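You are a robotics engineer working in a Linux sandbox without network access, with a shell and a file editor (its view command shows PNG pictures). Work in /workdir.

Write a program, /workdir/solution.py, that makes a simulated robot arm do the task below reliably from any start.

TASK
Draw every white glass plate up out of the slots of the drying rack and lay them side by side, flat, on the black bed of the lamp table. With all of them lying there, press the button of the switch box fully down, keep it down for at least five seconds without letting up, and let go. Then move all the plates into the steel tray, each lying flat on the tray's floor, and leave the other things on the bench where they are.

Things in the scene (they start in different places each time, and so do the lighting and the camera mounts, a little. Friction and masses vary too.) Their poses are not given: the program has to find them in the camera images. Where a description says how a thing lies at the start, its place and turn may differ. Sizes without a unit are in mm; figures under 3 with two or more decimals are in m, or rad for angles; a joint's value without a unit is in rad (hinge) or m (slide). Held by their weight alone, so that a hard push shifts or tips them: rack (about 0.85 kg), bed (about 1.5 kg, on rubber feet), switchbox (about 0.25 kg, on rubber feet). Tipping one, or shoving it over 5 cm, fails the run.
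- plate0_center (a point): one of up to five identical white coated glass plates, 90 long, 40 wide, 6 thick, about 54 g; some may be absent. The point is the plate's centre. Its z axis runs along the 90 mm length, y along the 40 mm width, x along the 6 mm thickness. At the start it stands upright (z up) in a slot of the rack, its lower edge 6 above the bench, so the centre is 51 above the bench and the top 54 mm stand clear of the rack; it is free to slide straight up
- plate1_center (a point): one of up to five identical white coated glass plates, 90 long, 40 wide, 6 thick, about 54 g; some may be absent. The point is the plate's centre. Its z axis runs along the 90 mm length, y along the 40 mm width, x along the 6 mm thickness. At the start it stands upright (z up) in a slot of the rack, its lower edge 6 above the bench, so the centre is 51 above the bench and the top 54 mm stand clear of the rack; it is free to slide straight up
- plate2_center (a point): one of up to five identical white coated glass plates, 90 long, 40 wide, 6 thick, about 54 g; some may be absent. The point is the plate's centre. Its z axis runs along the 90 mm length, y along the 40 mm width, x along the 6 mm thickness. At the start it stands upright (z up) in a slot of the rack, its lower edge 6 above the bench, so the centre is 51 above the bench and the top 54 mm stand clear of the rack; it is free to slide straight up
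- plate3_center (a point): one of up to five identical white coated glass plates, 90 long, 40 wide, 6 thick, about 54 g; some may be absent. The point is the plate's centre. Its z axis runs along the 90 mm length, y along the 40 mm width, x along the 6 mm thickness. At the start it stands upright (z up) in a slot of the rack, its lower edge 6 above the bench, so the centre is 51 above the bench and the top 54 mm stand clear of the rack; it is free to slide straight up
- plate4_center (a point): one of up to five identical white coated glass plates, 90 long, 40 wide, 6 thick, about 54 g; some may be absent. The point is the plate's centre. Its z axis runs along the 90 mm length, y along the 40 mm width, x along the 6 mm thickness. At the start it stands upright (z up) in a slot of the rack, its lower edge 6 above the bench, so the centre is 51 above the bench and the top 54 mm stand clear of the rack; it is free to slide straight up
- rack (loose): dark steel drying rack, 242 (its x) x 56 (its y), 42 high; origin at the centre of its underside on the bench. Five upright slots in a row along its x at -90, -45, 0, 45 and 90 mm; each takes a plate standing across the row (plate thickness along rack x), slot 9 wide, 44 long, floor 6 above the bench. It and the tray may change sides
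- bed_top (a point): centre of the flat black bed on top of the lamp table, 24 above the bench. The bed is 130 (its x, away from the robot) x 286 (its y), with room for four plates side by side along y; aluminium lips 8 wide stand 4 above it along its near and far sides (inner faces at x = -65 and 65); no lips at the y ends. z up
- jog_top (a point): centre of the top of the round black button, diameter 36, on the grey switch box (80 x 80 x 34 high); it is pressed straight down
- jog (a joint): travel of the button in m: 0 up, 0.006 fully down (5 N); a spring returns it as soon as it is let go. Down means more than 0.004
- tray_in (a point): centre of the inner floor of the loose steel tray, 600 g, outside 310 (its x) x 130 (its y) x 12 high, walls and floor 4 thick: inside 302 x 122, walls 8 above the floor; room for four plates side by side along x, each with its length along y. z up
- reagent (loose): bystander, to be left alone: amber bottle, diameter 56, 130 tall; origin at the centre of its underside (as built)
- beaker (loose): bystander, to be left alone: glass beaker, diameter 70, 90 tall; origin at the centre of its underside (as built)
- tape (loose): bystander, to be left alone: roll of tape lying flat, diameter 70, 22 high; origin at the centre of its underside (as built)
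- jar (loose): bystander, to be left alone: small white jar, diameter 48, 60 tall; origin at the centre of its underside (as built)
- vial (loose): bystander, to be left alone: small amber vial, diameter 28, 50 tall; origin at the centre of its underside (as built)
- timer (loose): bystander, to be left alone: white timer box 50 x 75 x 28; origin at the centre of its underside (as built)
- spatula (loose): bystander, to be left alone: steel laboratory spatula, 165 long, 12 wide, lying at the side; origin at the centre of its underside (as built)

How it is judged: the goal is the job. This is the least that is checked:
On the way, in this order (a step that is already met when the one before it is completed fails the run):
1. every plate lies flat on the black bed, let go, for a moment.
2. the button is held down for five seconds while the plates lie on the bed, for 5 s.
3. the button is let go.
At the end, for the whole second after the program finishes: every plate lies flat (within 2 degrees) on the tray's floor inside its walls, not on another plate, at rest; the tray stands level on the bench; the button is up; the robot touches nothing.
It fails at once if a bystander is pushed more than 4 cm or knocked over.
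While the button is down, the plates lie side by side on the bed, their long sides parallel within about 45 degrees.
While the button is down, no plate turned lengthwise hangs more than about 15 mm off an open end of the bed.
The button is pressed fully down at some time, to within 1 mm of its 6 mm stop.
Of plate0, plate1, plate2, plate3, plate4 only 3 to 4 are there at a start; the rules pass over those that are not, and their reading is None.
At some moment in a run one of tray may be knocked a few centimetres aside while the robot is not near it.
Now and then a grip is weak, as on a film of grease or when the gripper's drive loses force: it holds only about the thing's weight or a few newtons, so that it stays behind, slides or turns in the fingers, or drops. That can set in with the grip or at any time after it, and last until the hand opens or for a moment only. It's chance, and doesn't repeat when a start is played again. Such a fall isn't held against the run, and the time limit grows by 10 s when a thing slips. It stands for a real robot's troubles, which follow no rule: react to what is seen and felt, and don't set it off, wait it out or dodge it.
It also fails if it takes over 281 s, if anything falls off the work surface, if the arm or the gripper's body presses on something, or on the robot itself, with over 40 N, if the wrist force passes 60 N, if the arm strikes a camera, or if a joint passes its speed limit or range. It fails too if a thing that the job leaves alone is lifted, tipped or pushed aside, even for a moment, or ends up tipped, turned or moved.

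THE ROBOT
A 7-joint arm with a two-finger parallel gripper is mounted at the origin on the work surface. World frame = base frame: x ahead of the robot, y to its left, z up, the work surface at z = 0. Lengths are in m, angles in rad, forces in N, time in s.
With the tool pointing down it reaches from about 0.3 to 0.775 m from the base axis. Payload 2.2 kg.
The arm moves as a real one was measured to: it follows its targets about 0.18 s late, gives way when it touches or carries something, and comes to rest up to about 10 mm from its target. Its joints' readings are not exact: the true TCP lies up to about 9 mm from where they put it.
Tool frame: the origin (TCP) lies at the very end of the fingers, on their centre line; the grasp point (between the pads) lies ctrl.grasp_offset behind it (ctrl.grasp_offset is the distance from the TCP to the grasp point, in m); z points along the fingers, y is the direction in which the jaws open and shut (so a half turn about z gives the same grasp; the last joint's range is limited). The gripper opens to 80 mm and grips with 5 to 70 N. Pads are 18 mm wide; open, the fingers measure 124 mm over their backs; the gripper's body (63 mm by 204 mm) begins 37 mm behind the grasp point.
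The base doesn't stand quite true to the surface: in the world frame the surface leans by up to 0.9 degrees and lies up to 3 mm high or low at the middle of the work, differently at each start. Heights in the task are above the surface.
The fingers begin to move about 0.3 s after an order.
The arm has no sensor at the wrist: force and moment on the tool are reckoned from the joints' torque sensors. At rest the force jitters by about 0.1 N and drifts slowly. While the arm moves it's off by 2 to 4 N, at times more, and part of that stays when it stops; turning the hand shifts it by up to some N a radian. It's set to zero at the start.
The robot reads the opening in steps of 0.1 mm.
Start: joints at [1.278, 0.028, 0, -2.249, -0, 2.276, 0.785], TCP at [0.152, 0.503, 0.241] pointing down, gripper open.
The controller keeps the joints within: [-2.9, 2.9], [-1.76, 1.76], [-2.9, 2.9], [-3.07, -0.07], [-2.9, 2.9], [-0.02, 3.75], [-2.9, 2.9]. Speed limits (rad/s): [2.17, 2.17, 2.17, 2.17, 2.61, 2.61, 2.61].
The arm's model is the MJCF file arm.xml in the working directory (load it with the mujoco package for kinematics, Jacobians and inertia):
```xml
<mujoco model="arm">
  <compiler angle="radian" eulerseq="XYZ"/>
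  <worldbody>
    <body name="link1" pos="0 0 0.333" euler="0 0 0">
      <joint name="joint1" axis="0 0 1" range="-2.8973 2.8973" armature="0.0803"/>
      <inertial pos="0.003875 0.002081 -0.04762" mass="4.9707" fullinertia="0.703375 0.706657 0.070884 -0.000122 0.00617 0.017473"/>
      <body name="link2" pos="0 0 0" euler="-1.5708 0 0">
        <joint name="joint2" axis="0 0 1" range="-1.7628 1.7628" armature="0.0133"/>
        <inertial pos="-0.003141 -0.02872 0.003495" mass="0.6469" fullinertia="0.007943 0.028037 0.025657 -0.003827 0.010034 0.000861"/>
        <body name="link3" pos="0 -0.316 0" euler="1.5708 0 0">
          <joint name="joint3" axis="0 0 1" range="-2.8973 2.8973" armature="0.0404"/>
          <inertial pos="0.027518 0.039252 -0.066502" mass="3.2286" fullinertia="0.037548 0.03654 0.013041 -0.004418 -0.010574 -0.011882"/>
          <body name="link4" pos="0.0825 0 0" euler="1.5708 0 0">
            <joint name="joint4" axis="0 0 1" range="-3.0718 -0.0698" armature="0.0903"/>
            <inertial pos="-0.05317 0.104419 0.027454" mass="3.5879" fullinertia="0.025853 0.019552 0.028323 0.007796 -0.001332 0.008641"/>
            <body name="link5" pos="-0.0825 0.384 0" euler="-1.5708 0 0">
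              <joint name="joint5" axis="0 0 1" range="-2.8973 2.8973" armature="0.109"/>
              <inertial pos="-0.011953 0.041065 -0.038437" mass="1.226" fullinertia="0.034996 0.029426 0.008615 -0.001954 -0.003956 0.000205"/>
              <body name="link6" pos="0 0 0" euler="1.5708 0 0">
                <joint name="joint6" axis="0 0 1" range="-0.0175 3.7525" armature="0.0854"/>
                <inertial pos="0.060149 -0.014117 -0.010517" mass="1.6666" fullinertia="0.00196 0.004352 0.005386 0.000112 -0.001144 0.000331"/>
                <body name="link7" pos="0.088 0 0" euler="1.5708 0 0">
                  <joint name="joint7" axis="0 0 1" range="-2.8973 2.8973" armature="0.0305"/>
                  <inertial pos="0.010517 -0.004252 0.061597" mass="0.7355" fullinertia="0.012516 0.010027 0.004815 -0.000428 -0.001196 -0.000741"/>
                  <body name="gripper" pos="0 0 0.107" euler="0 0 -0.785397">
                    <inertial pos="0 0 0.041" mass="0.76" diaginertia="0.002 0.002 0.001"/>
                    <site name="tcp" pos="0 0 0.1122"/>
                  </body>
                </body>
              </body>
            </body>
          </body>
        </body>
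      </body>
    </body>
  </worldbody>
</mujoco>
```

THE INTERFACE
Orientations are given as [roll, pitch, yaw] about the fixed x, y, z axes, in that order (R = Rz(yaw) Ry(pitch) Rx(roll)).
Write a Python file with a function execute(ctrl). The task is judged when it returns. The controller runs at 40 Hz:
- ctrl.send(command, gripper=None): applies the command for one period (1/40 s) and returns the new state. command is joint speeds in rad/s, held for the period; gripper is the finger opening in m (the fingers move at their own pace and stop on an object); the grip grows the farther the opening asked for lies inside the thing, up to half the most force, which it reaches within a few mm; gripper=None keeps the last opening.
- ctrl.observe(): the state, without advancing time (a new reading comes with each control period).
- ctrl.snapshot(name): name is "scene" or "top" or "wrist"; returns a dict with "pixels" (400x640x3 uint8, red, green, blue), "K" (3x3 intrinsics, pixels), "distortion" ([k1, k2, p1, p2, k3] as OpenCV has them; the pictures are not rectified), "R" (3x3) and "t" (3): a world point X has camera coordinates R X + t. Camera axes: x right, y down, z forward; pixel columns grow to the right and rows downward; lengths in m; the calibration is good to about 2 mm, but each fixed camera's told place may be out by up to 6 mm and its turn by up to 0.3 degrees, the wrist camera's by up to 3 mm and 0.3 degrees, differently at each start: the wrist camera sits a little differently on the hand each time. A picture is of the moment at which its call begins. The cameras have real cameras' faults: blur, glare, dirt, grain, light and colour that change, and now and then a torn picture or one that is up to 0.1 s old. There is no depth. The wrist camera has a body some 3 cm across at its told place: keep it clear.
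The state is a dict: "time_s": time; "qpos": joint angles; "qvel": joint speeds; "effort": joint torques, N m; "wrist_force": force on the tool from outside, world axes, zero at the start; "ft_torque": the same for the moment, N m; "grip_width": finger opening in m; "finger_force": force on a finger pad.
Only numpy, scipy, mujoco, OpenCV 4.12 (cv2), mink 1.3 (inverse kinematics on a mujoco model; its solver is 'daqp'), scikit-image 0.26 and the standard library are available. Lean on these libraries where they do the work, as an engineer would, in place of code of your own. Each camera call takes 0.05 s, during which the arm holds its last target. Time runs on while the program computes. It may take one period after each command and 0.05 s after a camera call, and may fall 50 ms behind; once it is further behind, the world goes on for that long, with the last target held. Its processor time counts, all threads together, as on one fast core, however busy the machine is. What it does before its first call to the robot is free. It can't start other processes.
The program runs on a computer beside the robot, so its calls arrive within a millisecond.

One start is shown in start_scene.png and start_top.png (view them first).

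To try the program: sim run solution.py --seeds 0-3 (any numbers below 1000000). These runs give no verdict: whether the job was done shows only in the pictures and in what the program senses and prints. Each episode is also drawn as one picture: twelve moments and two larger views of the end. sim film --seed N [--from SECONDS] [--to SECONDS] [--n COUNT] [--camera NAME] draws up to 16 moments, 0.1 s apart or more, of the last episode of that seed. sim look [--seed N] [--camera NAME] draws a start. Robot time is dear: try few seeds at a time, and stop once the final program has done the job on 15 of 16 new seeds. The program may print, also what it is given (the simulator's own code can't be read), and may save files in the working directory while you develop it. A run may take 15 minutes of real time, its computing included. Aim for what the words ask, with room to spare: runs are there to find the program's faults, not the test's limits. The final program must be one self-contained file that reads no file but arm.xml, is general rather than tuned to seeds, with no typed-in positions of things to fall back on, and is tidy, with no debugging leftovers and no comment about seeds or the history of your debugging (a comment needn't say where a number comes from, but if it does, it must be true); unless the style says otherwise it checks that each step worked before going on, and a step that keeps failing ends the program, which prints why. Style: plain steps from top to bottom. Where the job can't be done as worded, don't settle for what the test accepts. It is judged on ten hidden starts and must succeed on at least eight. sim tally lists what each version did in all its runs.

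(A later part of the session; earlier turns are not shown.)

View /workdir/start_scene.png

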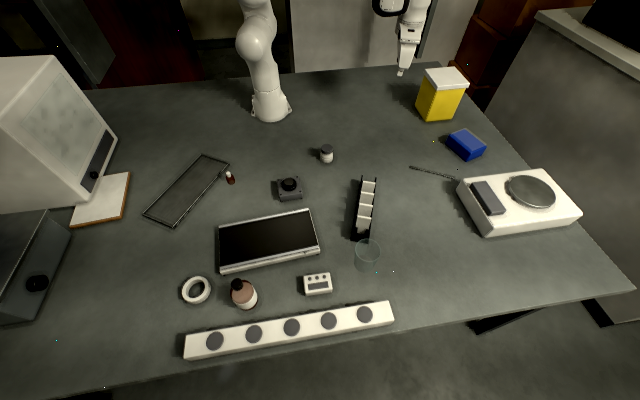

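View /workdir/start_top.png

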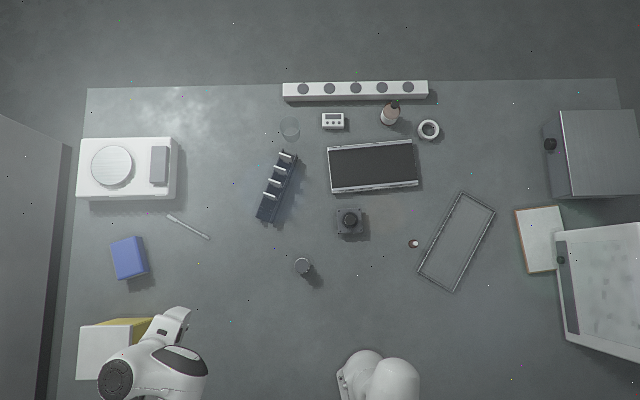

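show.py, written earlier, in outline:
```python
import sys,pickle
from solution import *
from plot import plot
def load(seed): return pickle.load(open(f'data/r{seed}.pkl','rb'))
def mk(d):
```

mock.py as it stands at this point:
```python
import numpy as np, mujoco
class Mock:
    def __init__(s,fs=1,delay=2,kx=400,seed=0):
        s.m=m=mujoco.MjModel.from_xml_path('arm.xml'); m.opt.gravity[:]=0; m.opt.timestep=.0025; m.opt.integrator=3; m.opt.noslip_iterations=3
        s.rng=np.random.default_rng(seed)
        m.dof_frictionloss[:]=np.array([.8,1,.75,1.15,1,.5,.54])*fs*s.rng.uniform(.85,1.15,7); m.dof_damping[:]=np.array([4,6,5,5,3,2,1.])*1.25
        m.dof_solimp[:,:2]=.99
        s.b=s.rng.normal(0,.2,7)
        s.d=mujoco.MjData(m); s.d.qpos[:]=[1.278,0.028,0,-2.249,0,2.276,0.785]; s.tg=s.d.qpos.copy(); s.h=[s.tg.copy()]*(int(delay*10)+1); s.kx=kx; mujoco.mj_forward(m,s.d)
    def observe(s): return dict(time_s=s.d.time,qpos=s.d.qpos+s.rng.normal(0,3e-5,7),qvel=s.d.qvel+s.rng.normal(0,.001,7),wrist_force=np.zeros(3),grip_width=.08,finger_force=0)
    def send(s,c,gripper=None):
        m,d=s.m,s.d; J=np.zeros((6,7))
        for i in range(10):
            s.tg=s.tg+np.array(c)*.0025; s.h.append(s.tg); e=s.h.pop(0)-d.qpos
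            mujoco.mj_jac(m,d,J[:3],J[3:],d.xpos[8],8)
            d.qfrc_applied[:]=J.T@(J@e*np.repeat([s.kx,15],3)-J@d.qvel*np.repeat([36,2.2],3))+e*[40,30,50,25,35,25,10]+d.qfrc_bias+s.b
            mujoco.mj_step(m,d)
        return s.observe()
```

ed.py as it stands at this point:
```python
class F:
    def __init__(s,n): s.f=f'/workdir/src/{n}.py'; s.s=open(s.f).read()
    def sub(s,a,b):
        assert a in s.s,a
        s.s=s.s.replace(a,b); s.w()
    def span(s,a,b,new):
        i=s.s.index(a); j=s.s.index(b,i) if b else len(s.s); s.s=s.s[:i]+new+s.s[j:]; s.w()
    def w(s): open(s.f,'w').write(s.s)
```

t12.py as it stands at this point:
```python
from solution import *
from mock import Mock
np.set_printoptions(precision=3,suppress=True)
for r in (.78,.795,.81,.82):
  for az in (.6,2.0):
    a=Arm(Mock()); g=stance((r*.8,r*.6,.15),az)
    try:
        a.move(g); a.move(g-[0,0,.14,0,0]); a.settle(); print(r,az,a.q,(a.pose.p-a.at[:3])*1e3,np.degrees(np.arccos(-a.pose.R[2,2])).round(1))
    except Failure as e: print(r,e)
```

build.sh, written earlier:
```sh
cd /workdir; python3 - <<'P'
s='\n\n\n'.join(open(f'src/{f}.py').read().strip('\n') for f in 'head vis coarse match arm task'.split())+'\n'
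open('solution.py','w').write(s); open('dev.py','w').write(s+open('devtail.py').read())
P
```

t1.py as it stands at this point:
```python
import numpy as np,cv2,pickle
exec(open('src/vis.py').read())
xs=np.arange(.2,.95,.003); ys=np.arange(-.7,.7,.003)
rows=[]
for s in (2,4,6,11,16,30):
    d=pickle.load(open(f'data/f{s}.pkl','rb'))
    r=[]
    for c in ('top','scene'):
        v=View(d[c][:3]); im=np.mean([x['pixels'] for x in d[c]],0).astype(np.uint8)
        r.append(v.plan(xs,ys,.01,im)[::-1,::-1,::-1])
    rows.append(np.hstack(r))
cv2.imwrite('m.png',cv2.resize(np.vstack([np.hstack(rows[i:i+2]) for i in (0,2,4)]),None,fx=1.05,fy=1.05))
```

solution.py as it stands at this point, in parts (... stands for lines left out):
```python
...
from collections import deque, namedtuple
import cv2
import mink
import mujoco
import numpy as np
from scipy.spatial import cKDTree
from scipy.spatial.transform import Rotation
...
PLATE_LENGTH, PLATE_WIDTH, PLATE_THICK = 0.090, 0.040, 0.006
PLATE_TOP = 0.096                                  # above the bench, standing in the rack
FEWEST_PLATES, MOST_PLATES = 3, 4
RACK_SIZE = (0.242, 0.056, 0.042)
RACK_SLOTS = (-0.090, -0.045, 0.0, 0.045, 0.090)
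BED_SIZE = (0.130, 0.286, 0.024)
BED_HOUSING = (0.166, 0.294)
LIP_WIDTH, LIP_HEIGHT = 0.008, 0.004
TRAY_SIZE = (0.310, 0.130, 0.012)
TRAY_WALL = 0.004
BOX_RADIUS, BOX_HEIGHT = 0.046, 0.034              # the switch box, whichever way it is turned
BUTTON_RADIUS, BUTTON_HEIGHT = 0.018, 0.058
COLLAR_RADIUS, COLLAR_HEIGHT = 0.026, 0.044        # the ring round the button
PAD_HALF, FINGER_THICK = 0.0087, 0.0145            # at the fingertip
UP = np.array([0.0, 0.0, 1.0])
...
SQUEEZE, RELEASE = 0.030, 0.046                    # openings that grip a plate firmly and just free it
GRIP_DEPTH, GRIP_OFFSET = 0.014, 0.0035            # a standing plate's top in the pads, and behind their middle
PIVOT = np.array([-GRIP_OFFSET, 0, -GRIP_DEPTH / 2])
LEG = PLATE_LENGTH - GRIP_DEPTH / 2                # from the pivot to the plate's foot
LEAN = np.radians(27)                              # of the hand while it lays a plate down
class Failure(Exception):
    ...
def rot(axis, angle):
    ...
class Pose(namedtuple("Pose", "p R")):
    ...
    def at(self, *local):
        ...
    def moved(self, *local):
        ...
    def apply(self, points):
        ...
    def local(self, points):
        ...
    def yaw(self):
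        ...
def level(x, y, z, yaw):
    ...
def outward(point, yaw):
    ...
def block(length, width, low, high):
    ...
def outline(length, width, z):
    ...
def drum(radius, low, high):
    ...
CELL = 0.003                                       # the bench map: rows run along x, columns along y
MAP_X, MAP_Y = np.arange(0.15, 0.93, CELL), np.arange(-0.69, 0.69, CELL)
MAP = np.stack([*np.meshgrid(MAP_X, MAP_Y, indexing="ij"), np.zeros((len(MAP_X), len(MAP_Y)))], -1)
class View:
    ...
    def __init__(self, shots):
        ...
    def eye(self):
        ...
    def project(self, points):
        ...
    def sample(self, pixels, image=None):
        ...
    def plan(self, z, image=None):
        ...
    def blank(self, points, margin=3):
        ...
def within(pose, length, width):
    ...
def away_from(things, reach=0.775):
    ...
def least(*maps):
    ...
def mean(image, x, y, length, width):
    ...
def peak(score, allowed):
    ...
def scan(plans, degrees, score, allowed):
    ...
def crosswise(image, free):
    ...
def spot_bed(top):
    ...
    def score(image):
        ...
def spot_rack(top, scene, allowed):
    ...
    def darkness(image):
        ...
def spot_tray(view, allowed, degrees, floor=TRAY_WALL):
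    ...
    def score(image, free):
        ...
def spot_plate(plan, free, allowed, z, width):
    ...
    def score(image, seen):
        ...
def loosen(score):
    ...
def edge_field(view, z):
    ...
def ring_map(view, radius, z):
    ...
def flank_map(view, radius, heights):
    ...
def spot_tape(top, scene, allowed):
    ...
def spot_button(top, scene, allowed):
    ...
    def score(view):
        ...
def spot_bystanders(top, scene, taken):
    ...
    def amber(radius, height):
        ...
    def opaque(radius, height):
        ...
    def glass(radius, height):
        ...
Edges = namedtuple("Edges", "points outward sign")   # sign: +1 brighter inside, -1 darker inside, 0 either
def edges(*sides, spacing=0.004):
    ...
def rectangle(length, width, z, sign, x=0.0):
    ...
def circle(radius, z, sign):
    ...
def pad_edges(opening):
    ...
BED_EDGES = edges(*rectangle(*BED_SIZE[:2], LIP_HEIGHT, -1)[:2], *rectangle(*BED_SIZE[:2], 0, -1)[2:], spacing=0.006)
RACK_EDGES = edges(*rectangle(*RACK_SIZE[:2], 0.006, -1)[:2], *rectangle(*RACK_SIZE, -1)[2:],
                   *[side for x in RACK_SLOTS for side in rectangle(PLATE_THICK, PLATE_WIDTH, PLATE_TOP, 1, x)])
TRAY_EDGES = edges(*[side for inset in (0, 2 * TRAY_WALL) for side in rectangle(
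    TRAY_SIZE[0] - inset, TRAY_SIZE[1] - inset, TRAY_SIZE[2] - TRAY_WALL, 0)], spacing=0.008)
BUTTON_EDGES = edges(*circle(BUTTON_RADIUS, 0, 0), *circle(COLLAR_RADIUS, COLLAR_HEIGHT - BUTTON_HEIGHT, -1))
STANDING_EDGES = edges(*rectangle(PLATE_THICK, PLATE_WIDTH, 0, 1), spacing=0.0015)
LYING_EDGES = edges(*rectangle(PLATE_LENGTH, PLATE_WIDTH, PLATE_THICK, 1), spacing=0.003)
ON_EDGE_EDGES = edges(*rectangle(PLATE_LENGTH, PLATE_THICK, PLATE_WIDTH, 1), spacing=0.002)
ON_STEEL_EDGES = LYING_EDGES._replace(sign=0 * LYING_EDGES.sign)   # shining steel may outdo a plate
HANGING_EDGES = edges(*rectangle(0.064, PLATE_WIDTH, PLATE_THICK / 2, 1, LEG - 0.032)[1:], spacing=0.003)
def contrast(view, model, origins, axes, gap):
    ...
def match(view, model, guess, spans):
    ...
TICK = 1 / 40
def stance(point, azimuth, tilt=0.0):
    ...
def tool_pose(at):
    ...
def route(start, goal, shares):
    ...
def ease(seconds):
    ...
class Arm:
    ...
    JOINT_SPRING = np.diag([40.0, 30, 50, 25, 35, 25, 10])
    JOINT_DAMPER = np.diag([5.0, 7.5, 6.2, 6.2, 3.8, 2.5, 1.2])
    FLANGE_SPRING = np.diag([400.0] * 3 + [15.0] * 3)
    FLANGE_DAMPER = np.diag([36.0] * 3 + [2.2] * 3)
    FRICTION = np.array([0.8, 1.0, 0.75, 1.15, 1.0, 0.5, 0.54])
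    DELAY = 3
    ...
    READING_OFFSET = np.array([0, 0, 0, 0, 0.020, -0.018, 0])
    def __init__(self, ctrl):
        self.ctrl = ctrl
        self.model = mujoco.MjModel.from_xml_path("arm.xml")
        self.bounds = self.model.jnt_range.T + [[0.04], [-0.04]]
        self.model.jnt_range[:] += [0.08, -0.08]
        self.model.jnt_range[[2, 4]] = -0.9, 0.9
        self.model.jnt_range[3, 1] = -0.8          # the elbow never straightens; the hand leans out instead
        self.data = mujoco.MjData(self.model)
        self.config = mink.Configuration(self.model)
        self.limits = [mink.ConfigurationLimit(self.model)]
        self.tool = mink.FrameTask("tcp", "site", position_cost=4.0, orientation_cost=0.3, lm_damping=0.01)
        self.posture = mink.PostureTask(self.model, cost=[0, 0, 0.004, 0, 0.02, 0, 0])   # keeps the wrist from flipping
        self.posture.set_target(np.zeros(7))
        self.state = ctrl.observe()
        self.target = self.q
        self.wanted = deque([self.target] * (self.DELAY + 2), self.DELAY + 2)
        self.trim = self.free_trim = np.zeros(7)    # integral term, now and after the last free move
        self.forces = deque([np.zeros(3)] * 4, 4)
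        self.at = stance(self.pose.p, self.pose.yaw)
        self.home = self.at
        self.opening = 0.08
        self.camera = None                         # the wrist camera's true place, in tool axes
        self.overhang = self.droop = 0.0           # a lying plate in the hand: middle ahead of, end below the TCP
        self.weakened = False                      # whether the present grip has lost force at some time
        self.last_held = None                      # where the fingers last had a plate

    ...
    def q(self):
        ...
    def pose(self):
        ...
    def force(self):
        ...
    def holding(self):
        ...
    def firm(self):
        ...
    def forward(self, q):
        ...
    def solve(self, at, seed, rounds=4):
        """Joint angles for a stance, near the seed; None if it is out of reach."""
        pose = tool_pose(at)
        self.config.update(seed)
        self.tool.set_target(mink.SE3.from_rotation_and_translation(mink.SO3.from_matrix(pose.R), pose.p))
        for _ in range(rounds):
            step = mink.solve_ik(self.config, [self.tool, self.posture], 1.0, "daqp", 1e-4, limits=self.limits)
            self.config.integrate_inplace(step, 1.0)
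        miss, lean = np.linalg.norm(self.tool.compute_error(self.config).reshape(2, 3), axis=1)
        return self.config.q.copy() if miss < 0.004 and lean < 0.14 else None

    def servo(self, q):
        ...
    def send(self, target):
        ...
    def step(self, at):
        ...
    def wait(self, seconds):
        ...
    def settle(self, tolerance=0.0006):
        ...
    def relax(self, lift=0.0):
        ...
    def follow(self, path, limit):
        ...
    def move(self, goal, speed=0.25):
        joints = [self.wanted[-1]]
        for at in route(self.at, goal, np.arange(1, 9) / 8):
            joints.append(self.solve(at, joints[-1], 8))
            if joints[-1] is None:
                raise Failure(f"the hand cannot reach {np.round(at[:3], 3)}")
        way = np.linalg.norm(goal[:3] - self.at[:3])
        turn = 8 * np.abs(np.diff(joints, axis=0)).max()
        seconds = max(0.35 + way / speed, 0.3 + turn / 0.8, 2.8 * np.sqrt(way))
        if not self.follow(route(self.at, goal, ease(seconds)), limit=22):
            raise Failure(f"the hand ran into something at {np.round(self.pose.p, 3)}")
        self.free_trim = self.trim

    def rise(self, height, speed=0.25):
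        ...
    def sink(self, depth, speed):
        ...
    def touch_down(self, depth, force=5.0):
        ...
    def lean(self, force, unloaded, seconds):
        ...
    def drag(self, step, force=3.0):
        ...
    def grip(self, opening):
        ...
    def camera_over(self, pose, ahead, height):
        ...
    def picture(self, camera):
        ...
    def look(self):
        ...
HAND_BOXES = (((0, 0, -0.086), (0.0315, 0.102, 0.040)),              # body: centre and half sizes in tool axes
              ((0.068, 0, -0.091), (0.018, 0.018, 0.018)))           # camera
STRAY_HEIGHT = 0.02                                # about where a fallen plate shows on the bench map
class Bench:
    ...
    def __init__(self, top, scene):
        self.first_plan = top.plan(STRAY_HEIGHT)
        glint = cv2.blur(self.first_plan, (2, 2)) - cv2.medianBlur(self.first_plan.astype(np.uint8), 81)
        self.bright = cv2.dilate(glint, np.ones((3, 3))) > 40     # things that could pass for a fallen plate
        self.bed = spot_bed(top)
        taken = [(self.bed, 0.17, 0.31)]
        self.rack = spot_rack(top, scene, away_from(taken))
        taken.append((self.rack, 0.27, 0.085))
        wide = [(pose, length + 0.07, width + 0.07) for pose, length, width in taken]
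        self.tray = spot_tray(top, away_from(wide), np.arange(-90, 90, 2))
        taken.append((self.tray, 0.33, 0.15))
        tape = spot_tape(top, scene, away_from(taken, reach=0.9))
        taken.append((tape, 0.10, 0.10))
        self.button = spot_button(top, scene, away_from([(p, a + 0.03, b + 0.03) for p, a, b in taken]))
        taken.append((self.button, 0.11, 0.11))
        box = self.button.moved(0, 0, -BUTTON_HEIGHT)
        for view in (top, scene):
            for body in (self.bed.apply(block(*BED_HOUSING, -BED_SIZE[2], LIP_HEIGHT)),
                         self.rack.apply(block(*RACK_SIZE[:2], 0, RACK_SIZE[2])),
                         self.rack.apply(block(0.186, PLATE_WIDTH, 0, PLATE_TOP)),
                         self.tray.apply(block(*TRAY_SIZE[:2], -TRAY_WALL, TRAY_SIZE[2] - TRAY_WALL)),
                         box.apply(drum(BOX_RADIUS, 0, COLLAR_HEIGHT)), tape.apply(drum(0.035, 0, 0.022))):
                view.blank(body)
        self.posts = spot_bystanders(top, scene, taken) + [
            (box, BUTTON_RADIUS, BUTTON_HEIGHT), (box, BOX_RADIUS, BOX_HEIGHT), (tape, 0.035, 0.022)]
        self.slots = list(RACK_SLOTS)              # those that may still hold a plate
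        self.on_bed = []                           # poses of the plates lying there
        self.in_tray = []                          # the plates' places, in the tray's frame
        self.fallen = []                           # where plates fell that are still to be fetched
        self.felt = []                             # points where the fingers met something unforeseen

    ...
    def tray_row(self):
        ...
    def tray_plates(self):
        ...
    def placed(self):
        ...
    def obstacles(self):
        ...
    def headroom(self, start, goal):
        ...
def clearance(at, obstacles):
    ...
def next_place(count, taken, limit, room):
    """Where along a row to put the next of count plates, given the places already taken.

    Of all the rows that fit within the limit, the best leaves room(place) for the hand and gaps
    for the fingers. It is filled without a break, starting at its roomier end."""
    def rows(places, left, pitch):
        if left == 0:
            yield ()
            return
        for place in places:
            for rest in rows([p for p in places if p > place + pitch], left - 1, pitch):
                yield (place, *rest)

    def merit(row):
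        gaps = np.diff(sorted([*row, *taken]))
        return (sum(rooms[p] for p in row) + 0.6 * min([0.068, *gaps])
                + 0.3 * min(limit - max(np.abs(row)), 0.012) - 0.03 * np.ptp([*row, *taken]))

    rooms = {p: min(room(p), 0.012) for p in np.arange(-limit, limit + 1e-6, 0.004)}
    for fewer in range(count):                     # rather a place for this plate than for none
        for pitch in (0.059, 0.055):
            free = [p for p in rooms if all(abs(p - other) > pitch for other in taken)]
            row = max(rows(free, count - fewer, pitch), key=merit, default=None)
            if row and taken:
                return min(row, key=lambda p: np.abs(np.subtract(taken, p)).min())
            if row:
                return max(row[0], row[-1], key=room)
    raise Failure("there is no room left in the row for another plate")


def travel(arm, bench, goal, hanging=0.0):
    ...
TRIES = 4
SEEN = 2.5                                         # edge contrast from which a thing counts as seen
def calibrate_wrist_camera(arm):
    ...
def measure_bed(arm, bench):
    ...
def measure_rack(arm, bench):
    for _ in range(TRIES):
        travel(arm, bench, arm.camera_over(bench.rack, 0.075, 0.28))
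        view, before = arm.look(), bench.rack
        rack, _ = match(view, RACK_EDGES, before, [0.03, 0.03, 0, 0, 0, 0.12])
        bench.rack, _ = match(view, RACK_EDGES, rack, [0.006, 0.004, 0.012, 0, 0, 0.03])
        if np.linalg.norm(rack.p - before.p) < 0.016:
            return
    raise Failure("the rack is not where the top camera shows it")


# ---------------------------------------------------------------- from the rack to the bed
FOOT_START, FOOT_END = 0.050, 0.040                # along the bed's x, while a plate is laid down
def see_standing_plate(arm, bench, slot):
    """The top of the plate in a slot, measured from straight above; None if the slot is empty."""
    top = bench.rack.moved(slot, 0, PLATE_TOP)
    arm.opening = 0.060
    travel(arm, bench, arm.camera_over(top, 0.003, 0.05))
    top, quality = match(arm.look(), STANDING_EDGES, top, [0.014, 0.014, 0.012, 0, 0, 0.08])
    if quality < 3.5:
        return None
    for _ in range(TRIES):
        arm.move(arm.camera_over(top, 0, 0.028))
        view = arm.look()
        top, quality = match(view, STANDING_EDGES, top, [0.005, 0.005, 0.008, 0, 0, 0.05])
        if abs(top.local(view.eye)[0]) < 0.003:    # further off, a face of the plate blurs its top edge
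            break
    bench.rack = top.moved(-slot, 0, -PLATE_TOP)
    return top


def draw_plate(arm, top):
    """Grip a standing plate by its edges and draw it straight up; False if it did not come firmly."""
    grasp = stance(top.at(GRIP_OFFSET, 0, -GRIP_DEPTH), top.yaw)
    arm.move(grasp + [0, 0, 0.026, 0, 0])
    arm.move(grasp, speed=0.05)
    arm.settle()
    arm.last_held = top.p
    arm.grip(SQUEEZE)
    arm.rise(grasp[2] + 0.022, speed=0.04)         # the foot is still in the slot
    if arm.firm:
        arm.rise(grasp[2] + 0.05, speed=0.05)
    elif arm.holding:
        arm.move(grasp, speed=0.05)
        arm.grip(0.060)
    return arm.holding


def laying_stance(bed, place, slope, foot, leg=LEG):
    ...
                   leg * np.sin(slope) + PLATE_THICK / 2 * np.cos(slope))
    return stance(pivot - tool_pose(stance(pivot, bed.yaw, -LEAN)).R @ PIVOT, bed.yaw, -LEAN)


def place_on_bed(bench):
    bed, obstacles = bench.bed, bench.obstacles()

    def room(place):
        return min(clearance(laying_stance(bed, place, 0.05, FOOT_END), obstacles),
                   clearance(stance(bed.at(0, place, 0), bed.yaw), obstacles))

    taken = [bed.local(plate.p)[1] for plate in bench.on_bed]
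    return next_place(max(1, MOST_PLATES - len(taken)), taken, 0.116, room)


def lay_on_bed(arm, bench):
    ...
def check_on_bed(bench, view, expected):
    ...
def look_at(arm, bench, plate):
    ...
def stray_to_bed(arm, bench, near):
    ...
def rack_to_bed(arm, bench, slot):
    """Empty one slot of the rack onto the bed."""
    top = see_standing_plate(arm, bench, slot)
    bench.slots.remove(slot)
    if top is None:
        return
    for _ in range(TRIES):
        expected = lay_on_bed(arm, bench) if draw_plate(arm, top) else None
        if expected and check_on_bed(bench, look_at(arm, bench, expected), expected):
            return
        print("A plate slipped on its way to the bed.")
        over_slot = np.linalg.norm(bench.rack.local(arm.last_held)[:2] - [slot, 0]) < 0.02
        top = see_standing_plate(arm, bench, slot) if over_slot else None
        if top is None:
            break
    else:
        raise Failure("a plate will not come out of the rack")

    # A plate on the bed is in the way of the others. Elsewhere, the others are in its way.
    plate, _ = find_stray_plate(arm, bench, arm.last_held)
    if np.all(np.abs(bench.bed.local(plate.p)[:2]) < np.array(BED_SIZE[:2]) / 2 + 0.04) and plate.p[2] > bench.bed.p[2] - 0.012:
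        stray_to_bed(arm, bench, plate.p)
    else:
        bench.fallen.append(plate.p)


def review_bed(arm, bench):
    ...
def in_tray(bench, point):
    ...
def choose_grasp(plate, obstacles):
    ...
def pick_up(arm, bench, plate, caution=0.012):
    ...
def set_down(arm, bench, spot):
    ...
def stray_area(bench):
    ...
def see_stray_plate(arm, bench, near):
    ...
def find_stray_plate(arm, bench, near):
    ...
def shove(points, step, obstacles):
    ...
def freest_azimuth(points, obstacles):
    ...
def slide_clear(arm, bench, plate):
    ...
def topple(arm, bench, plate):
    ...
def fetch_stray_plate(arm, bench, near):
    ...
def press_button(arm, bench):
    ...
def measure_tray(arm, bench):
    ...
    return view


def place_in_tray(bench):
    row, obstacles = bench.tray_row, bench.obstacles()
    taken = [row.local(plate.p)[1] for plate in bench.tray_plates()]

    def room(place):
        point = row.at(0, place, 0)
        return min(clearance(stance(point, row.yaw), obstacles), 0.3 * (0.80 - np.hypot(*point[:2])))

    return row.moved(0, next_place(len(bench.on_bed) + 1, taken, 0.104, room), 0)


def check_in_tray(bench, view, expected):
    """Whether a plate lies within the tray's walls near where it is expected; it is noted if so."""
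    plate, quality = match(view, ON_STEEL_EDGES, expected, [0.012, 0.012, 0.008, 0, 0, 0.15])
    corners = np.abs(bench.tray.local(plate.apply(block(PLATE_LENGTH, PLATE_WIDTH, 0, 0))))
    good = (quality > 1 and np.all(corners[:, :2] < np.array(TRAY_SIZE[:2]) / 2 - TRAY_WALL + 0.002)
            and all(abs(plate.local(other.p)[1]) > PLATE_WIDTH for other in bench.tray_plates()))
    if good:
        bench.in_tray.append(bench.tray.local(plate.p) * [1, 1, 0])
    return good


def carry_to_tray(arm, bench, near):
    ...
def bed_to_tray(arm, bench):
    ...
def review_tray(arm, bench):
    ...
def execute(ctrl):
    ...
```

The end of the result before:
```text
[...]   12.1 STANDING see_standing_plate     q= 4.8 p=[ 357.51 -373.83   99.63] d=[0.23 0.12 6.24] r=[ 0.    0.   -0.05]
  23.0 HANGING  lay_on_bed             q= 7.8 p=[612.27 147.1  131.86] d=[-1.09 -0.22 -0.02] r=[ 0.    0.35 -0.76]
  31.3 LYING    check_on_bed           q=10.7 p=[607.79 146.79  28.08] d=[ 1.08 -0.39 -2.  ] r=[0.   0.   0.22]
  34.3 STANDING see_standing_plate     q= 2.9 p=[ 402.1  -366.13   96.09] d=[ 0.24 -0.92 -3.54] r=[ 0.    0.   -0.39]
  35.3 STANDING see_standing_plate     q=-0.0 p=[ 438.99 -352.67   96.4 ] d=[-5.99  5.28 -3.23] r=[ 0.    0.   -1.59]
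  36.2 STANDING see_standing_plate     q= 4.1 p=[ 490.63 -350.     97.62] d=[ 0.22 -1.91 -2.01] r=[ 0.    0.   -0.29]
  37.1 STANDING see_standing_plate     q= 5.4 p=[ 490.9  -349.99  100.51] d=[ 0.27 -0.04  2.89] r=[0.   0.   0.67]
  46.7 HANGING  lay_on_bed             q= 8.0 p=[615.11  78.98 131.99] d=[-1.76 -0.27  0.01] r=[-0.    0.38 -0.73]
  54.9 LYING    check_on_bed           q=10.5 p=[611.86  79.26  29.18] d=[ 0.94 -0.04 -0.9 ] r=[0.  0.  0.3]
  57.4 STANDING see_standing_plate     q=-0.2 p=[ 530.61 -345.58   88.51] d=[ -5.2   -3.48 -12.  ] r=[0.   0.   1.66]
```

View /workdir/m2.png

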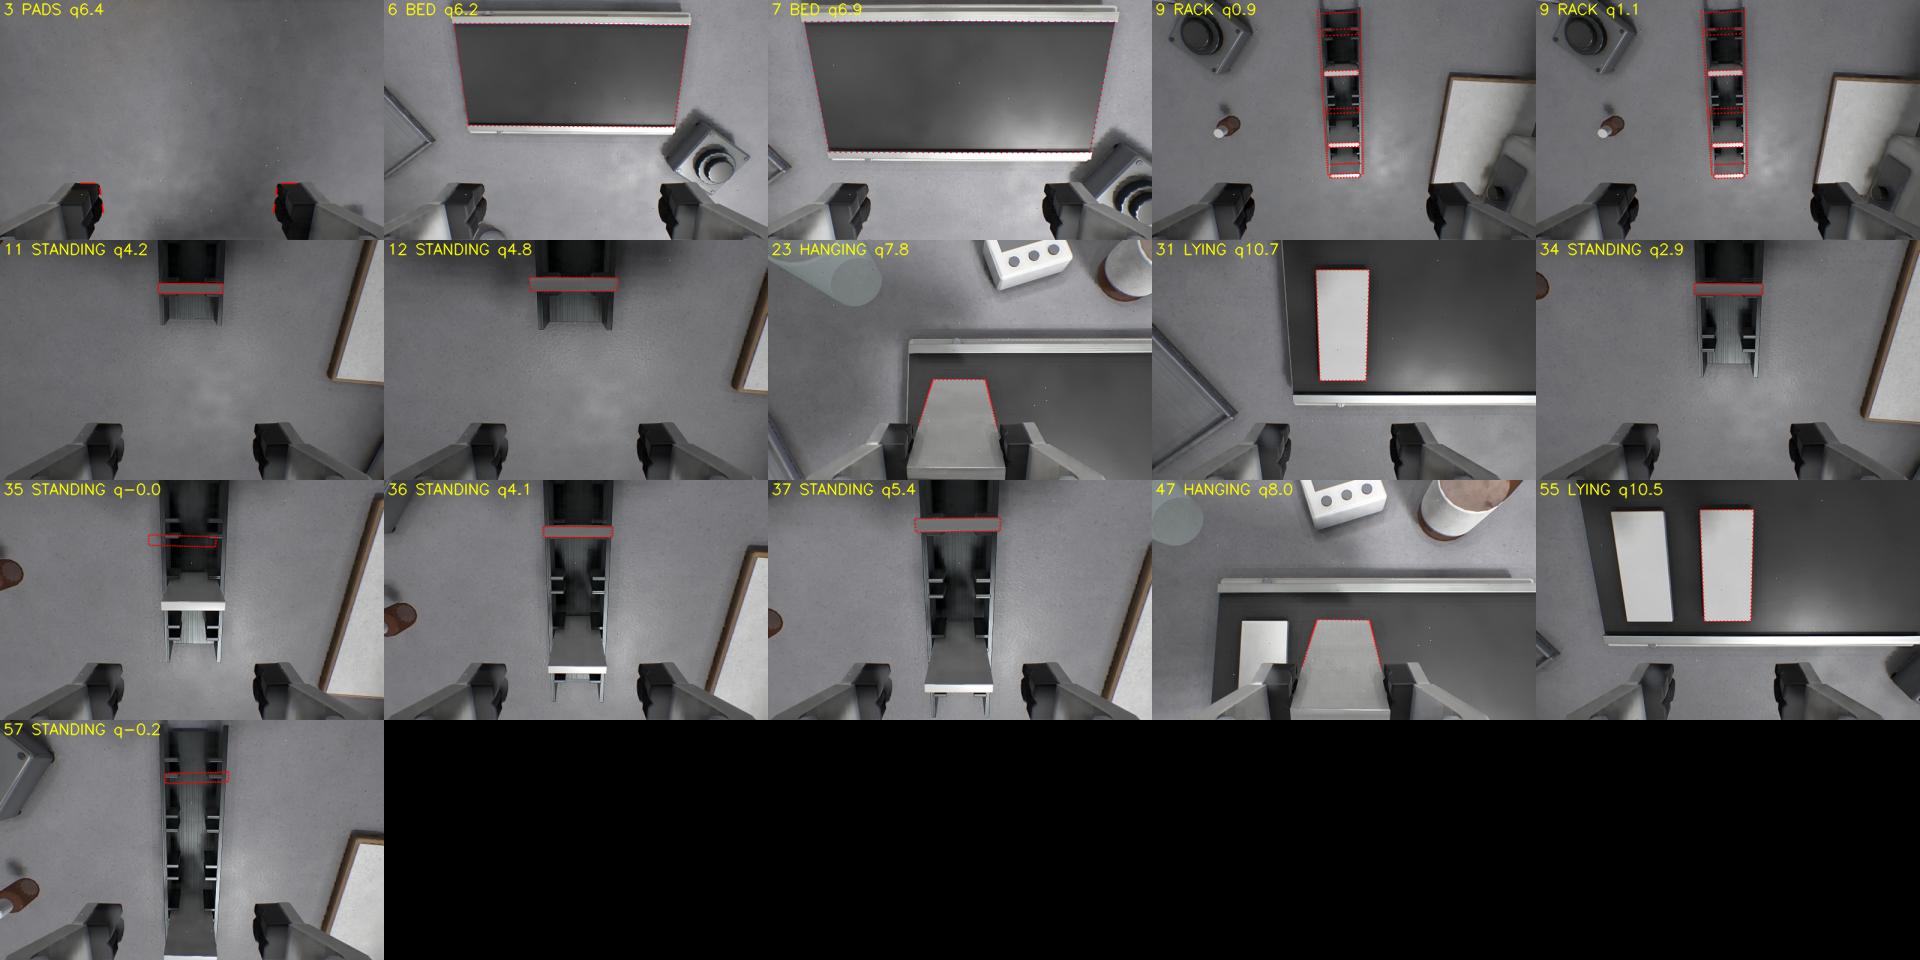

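```bash
cd /workdir; cat > t13.py <<'E'
from show import *
for seed in (8,9,10,11,12,14,20,24,30):
    L=load(seed); m=[m for m in L['m'] if m[1]=='RACK'][-1]; v=mk(m[3]); R=Pose(*m[6])
    fits=[match(v,STANDING_EDGES,R.moved(x,0,.096),[.003,.004,0,0,0,0]) for x in RACK_SLOTS]
    out=[];last=None
    for m in L['m']:
        if m[1]=='STANDING' and m[7]>2: last=Pose(*m[6])
        if m[1]=='HANGING': d=Pose(*m[5]).local(Pose(*m[6]).p)*1e3; out.append((round(1e3*(last.p[2]-R.p[2]-.096),1),round(d[0],1),round(d[2],1)))
    print(seed,np.array([q for _,q in fits]),np.array(out).tolist())
E
python3 t13.py; cat > t14.py <<'E'
from solution import *
from mock import Mock
np.set_printoptions(precision=2,suppress=True)
for pc,lm,c3,c5 in ((4,.01,.004,.02),(8,1,.01,.05),(8,10,.01,.05),(8,1,.02,.1),(8,10,.02,.1),(6,30,.015,.1)):
    a=Arm(Mock()); a.tool=mink.FrameTask("tcp","site",pc,.3,lm_damping=lm); a.posture.set_cost([0,0,c3,0,c5,0,0]); o=[]
    def run(path):
        q=a.q; Q=[]
        for at in path:
            a.solve(at,q); q=a.config.q.copy(); Q.append(q)
        e=a.tool.compute_error(a.config); return (np.abs(np.diff(Q,axis=0)).max().round(3).item(),round(1e3*np.linalg.norm(e[:3]).item(),1),round(np.degrees(np.linalg.norm(e[3:])).item(),1))
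    for r in (.28,.3,.81,.83):
        g=stance((r*.8,-r*.6,.2),.5); o.append(run([*route(a.home,g,np.linspace(0,1,150)),*route(g,g-[0,0,.19,0,0],np.linspace(0,1,60))]))
    bed=level(.58,-.12,.024,.15); o.append(run(list(route(a.home,laying_stance(bed,-.116,1.1,.05),np.linspace(0,1,150)))+[laying_stance(bed,-.116,sl,.042) for sl in np.linspace(1.1,0,80)]))
    print(pc,lm,c3,c5,o,a.config.q)
E
python3 t14.py
```

```text
8 [ 7.12  8.76  9.86 -1.02 -0.2 ] [[-3.4, 1.0, 0.5], [-0.7, -0.3, 0.1], [-1.9, -0.6, 0.1]]
9 [ 8.32  9.18 -0.56  9.83 -0.28] [[-1.4, -0.3, -0.2], [0.4, 2.1, -0.3], [-0.5, -0.0, 0.1]]
10 [ 7.42  9.19 -0.23  9.98 -0.33] [[-5.1, -2.2, 0.5], [-3.4, -2.6, 0.1], [-3.2, 0.8, 0.8]]
11 [ 6.17 -0.98  6.51  7.38 -0.64] [[-3.8, 0.4, -0.4], [-0.9, 0.9, 0.7], [-1.7, 0.1, 0.3]]
12 [ 7.14 -1.14  8.48  9.18 10.03] [[-2.8, -0.9, -0.8], [0.5, 1.6, 0.7], [0.5, 0.4, -0.1], [0.3, 0.1, -0.0]]
14 [ 5.68  5.7   5.84 -0.75 10.8 ] [[-2.8, -1.7, -1.4]]
20 [ 7.64  9.53 -0.93  8.99 -1.01] [[-4.5, -1.1, -0.0], [-3.6, -1.8, 0.0]]
24 [ 0.    0.03  0.   -1.59 10.11] [[-2.5, -0.0, -1.2], [0.9, 0.0, -0.7], [0.6, 0.5, -0.6], [2.0, 1.5, -1.0]]
30 [ 7.7   9.77 -0.42 -0.15 10.75] [[-2.5, 5.1, 1.8], [-0.1, 2.2, 0.7], [1.6, 2.9, 0.7]]
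4 0.01 0.004 0.02 [(0.551, 0.4, 0.7), (0.323, 0.0, 0.0), (0.029, 2.6, 5.0), (0.031, 5.7, 10.2), (0.026, 0.0, 0.0)] [-0.96  0.74  0.5  -2.19 -0.    3.21  0.  ]
8 1 0.01 0.05 [(0.026, 0.4, 3.1), (0.024, 0.0, 0.0), (0.029, 0.7, 5.6), (0.031, 1.7, 11.5), (0.026, 0.0, 0.1)] [-0.95  0.74  0.49 -2.19 -0.    3.21  0.  ]
8 10 0.01 0.05 [(0.026, 0.4, 3.1), (0.024, 0.0, 0.0), (0.029, 0.7, 5.6), (0.031, 1.7, 11.5), (0.026, 0.0, 0.1)] [-0.95  0.74  0.49 -2.19 -0.    3.21  0.  ]
8 1 0.02 0.1 [(0.026, 0.4, 3.1), (0.024, 0.0, 0.0), (0.029, 0.7, 5.6), (0.031, 1.7, 11.5), (0.026, 0.0, 0.2)] [-0.95  0.74  0.49 -2.19 -0.    3.21  0.01]
8 10 0.02 0.1 [(0.026, 0.4, 3.1), (0.024, 0.0, 0.0), (0.029, 0.7, 5.6), (0.031, 1.7, 11.5), (0.026, 0.0, 0.2)] [-0.95  0.74  0.49 -2.19 -0.    3.21  0.01]
6 30 0.015 0.1 [(0.026, 0.8, 3.0), (0.023, 0.0, 0.0), (0.029, 1.2, 5.4), (0.031, 2.8, 11.2), (0.026, 0.0, 0.1)] [-0.95  0.74  0.49 -2.19 -0.    3.21  0.01]
```

```bash
cd /workdir; python3 show.py 24 8 38; cp m2.png a.png;  python3 show.py 30 8 38; python3 -c "
import cv2,numpy as np
cv2.imwrite('a.png',np.vstack([cv2.imread('a.png'),cv2.imread('m2.png')]))"
```

View /workdir/a.png

```text
   8.9 RACK     measure_rack           q= 0.6 p=[ 569.45 -221.45    4.31] d=[-7.25 -5.28  0.  ] r=[0.   0.   1.16]
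   8.9 RACK     measure_rack           q= 1.3 p=[ 568.86 -221.56    0.77] d=[-0.56  0.22 -3.53] r=[ 0.    0.   -0.07]
  10.6 STANDING see_standing_plate     q= 6.7 p=[ 489.22 -265.15   94.94] d=[-0.71  3.79 -1.83] r=[0.   0.   0.01]
  11.6 STANDING see_standing_plate     q=10.5 p=[ 489.16 -265.34   94.28] d=[-0.14 -0.13 -0.66] r=[ 0.    0.   -0.09]
  21.6 HANGING  lay_on_bed             q= 9.9 p=[652.13 145.01 128.78] d=[-0.03  0.16 -1.17] r=[ 0.   -1.45 -0.1 ]
  29.8 LYING    check_on_bed           q= 9.9 p=[650.2  145.    29.81] d=[3.08 0.01 1.5 ] r=[0.   0.   0.21]
  32.2 STANDING see_standing_plate     q= 9.4 p=[ 527.96 -241.37  104.88] d=[ 0.6   0.55 10.6 ] r=[ 0.    0.   -0.13]
  32.9 STANDING see_standing_plate     q= 9.8 p=[ 528.1  -242.39   97.71] d=[-0.4  -0.95 -7.17] r=[0.  0.  0.1]
  10.2 RACK     measure_rack           q= 0.2 p=[453.37 305.21   6.53] d=[3.47 2.79 0.  ] r=[0.   0.   0.83]
  10.2 RACK     measure_rack           q= 0.6 p=[450.43 303.71  -0.66] d=[-3.25 -0.64 -7.2 ] r=[ 0.    0.   -0.13]
  12.0 STANDING see_standing_plate     q=10.3 p=[363.04 280.1   92.73] d=[-0.51  0.91 -2.61] r=[0.   0.   0.02]
  12.7 STANDING see_standing_plate     q=10.5 p=[363.03 280.13  92.82] d=[-0.01  0.03  0.08] r=[0.   0.   0.12]
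  22.2 HANGING  lay_on_bed             q= 9.0 p=[ 710.04 -227.39  127.82] d=[ 5.1  -0.51  1.84] r=[-0.    2.51 -0.26]
  30.3 LYING    check_on_bed           q=11.6 p=[ 698.1  -226.     30.54] d=[-3.24  0.98  0.01] r=[0.   0.   0.06]
  34.3 STANDING see_standing_plate     q=10.5 p=[406.67 291.63  95.95] d=[ 0.13 -0.86  3.14] r=[ 0.    0.   -0.09]
  35.0 STANDING see_standing_plate     q=10.9 p=[406.49 291.67  95.23] d=[-0.16  0.09 -0.72] r=[ 0.    0.   -0.01]
```

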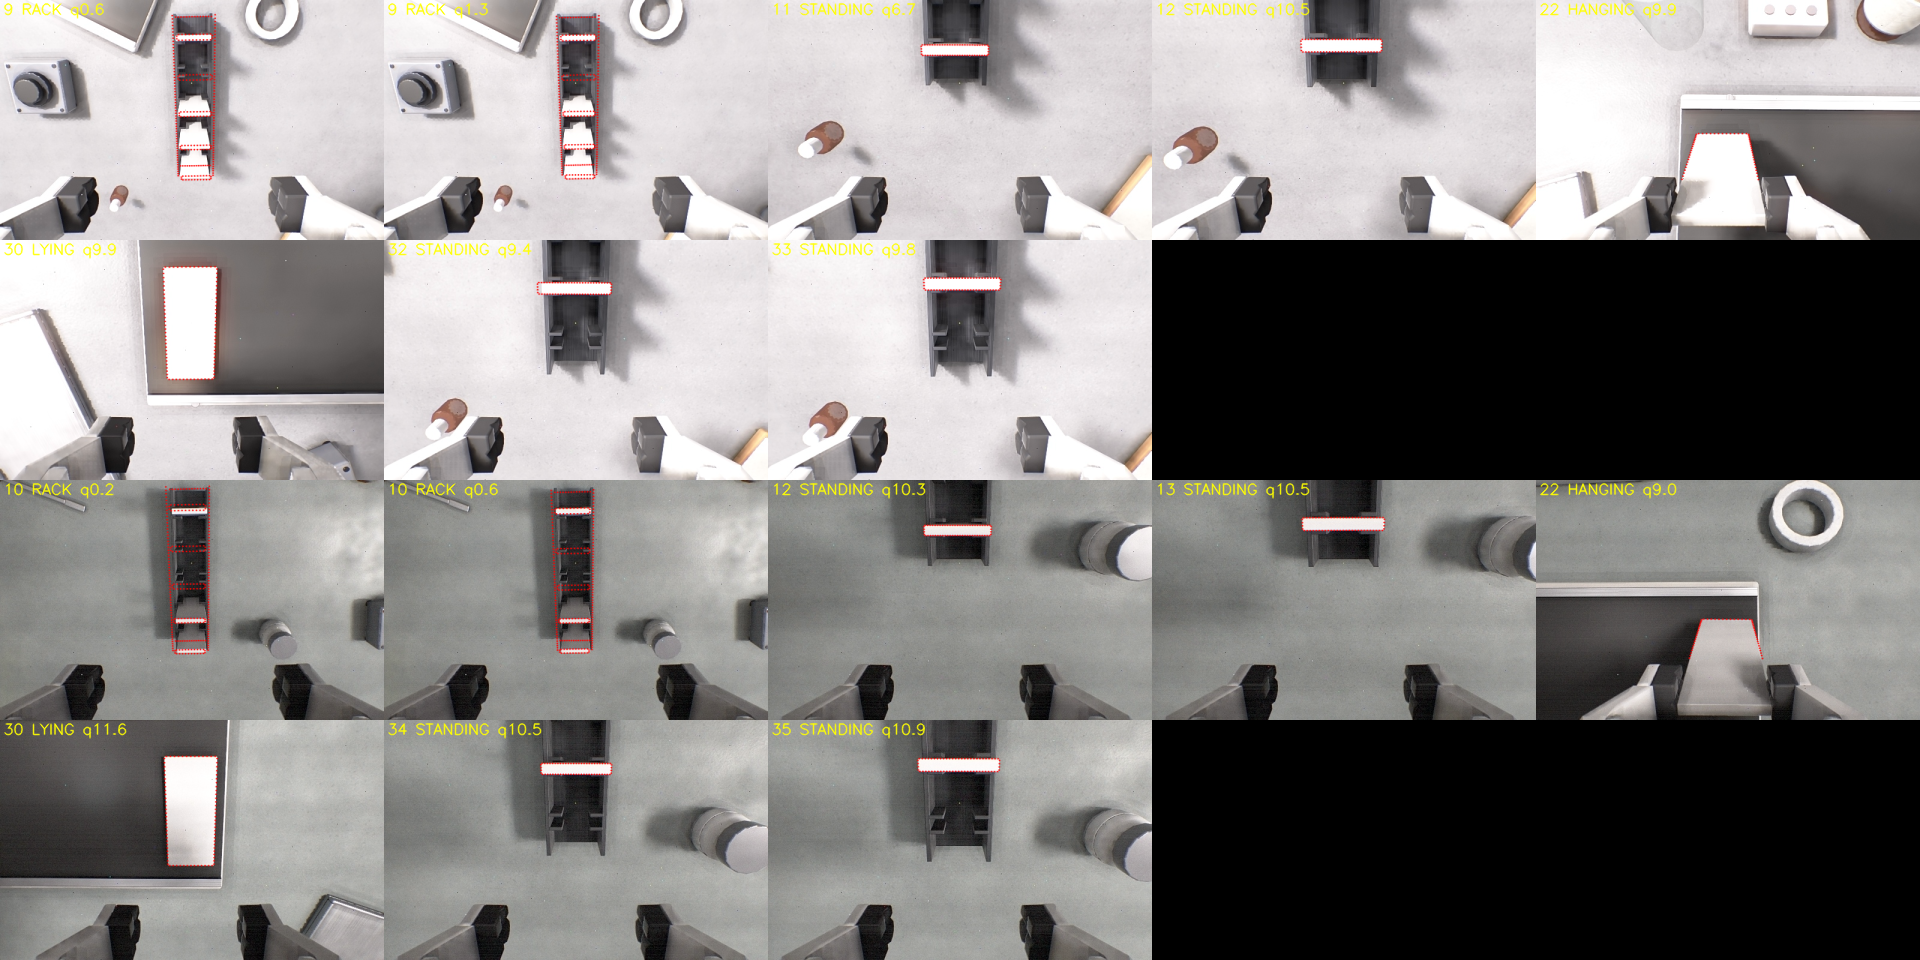

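```bash
cd /workdir; python3 - <<'E'
from ed import F
a=F('arm')
a.sub("position_cost=4.0, orientation_cost=0.3, lm_damping=0.01","position_cost=8.0, orientation_cost=0.3, lm_damping=1.0")
a.sub("cost=[0, 0, 0.004, 0, 0.02, 0, 0]","cost=[0, 0, 0.015, 0, 0.07, 0, 0]")
a.sub("miss < 0.004 and lean < 0.14","miss < 0.003 and lean < 0.2")
a.sub("self.solve(at, joints[-1], 8)","self.solve(at, joints[-1], 12)")
t=F('task')
t.sub("""        if np.linalg.norm(rack.p - before.p) < 0.016:
            return
""","""        if np.linalg.norm(rack.p - before.p) < 0.016:
            tops = {slot: bench.rack.moved(slot, 0, PLATE_TOP) for slot in RACK_SLOTS}
            bench.surely_full = {slot for slot, top in tops.items()
                                 if match(view, STANDING_EDGES, top, [0.003, 0.004, 0, 0, 0, 0])[1] > 4}
            return
""")
t.sub("        self.on_bed = [] ","        self.surely_full = set()                   # those whose plate is plain to see from high above\n        self.on_bed = [] ")
t.span("    top = bench.rack.moved(slot, 0, PLATE_TOP)\n    arm.opening","def draw_plate",'''    expected = bench.rack.moved(slot, 0, PLATE_TOP)
    arm.opening = 0.060
    travel(arm, bench, arm.camera_over(expected, 0.002, 0.05))
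    top, quality = match(arm.look(), STANDING_EDGES, expected, [0.012, 0.012, 0.006, 0, 0, 0.06])
    if quality < (0.3 if slot in bench.surely_full else 1.2):   # the hand's shadow can dim a plate a lot
        return None
    for _ in range(TRIES):
        top = level(*top.p[:2], expected.p[2], top.yaw)
        arm.move(arm.camera_over(top, 0, 0.03))
        view = arm.look()
        top, _ = match(view, STANDING_EDGES, top, [0.004, 0.004, 0.007, 0, 0, 0.04])
        if abs(top.local(view.eye)[0]) < 0.003:    # further off, a face of the plate blurs its top edge
            break
    bench.rack = level(*top.at(-slot, 0, 0)[:2], bench.rack.p[2], top.yaw)
    return level(*top.p[:2], (top.p[2] + expected.p[2]) / 2, top.yaw)   # both views tell the height about as well


''')
t.sub("    bench.slots.remove(slot)\n","    bench.slots.remove(slot)\n    bench.surely_full.discard(slot)\n")
t.span("    def rows(places","    raise Failure(\"there is no room",'''    def rows(places, left):
        if left == 0:
            yield ()
            return
        for place in places:
            for rest in rows([p for p in places if p > place + pitch], left - 1):
                yield (place, *rest)

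    def merit(row):
        places = sorted([*row, *taken])
        gap = min([0.068, *np.diff(places)])
        return (sum(rooms[p] for p in row) + 0.6 * gap + 1.5 * min(gap, 0.060)
                + 0.3 * min(limit - max(np.abs(row)), 0.016) - 0.03 * (places[-1] - places[0]))

    pitch = PLATE_WIDTH + FINGER_THICK + 0.001
    rooms = {p: min(room(p), 0.012) for p in np.arange(-limit, limit + 1e-6, 0.004)}
    free = [p for p in rooms if all(abs(p - other) > pitch for other in taken)]
    for fewer in range(count):                     # rather a place for this plate than for none
        row = max(rows(free, count - fewer), key=merit, default=None)
        if row and taken:
            return min(row, key=lambda p: np.abs(np.subtract(taken, p)).min())
        if row:
            return max(row[0], row[-1], key=room)
''')
t.span("\n    def room(place):\n        point = row.at","def check_in_tray",'''
    def spot(place):
        """Far out, a plate goes on the robot's side of the row's middle line."""
        point = row.at(0, place, 0)
        inward = np.clip(np.hypot(*point[:2]) - 0.775, 0, 0.008)
        return row.moved(-inward, place, 0)

    def room(place):
        point = spot(place).p
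        radius = np.hypot(*point[:2])
        return min(clearance(stance(point, row.yaw), obstacles), 0.795 - radius, radius - 0.31)

    return spot(next_place(len(bench.on_bed) + 1, taken, 0.108, room))


''')
E
sh build.sh; cat > t15.py <<'E'
import pickle,time
from solution import *
for s in (12,30,24,20,4,5,15):
    d=pickle.load(open(f'data/f{s}.pkl','rb'))
    b=Bench(View(d['top'][:3]),View(d['scene'][:3]))
    if s==12: b.tray=level(.5767,.4774,.006,np.radians(19.8))
    out=[]; t2=time.process_time()
    for k in range(4):
        b.slots.pop(0); p=place_on_bed(b); ob=b.obstacles(); c=min(clearance(laying_stance(b.bed,p,.05,.042),ob),clearance(stance(b.bed.at(0,p,0),b.bed.yaw),ob)); b.on_bed.append(b.bed.moved(0,p,0)); out.append((round(p*1e3),round(c*1e3)))
    b.slots=[]; o2=[];g=[]
    for k in range(4):
        pl=b.on_bed.pop(np.argmin([np.linalg.norm(o.p - b.tray.p) for o in b.on_bed])); at,op,room=choose_grasp(pl,b.obstacles()); g.append((round(1e3*pl.local(at[:3])[0]),round(op*1e3),round(room*1e3,1)))
        P=place_in_tray(b); o2.append((round(1e3*b.tray_row.local(P.p)[1]),round(1e3*clearance(stance(P.p,P.yaw),b.obstacles())),round(1e3*np.hypot(*P.p[:2])))); b.in_tray.append(b.tray.local(P.p))
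    print(s,round(time.process_time()-t2,1),out,np.array(g).tolist(),o2)
E
python3 t15.py; python3 t12.py
```

```text
12 0.4 [(100, 25), (32, 25), (-36, 17), (-104, 17)] [[0.0, 54.0, 6.8], [0.0, 54.0, 6.8], [0.0, 54.0, 6.8], [0.0, 54.0, 17.0]] [(108, 33, 648), (52, 33, 700), (-4, 33, 752), (-60, 33, 803)]
30 0.4 [(-116, 25), (-60, 25), (-4, 25), (52, 13)] [[0.0, 48.0, 0.8], [0.0, 48.0, 0.8], [0.0, 48.0, 0.8], [0.0, 54.0, 14.4]] [(-96, 33, 471), (-32, 33, 531), (32, 27, 591), (96, 28, 652)]
24 0.4 [(104, 25), (44, 25), (-16, 25), (-76, 11)] [[0.0, 50.0, 2.8], [0.0, 50.0, 2.8], [0.0, 50.0, 2.8], [0.0, 54.0, 28.0]] [(-96, 33, 651), (-32, 33, 588), (32, 33, 525), (96, 12, 463)]
20 0.4 [(100, 25), (32, 25), (-36, 16), (-104, 11)] [[0.0, 54.0, 6.8], [0.0, 54.0, 6.8], [0.0, 54.0, 6.8], [0.0, 54.0, 27.3]] [(-100, 33, 605), (-40, 33, 665), (20, 33, 725), (80, 33, 784)]
4 0.4 [(-100, 25), (-40, 25), (20, 25), (80, 14)] [[0.0, 50.0, 2.8], [0.0, 50.0, 2.8], [0.0, 50.0, 2.8], [0.0, 54.0, 28.0]] [(-96, 33, 597), (-32, 33, 613), (32, 33, 634), (96, 30, 661)]
5 0.4 [(100, 25), (32, 25), (-36, 25), (-104, 25)] [[0.0, 54.0, 6.8], [0.0, 54.0, 6.8], [0.0, 54.0, 6.8], [0.0, 54.0, 34.7]] [(92, 33, 717), (32, 33, 663), (-28, 33, 609), (-88, 15, 558)]
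15 0.4 [(-100, 25), (-40, 25), (20, 25), (80, 11)] [[0.0, 50.0, 2.8], [0.0, 50.0, 2.8], [0.0, 50.0, 2.8], [0.0, 54.0, 28.0]] [(-96, 33, 475), (-32, 33, 529), (32, 33, 585), (96, 33, 642)]
0.78 0.6 [ 0.644  1.207 -0.    -0.936 -0.001  2.143  0.828] [0.175 0.076 0.461] 0.0
0.78 2.0 [ 0.644  1.207 -0.    -0.936 -0.001  2.143 -0.57 ] [0.174 0.076 0.461] 0.1
0.795 0.6 [ 0.644  1.285 -0.    -0.799 -0.     2.109  0.829] [-0.001 -0.045 -0.509] 1.4
0.795 2.0 [ 0.644  1.285 -0.    -0.799 -0.001  2.109 -0.57 ] [-0.013 -0.027 -0.51 ] 1.4
0.81 0.6 [ 0.643  1.293 -0.    -0.8   -0.     2.191  0.829] [-0.354 -0.524  0.486] 5.6
0.81 2.0 [ 0.643  1.293 -0.    -0.8   -0.001  2.191 -0.57 ] [-0.345 -0.538  0.483] 5.6
0.82 0.6 [ 0.644  1.302 -0.    -0.8   -0.     2.25   0.829] [-0.766 -0.724  0.429] 8.5
0.82 2.0 [ 0.644  1.302 -0.    -0.8   -0.001  2.25  -0.571] [-0.762 -0.733  0.428] 8.5
```

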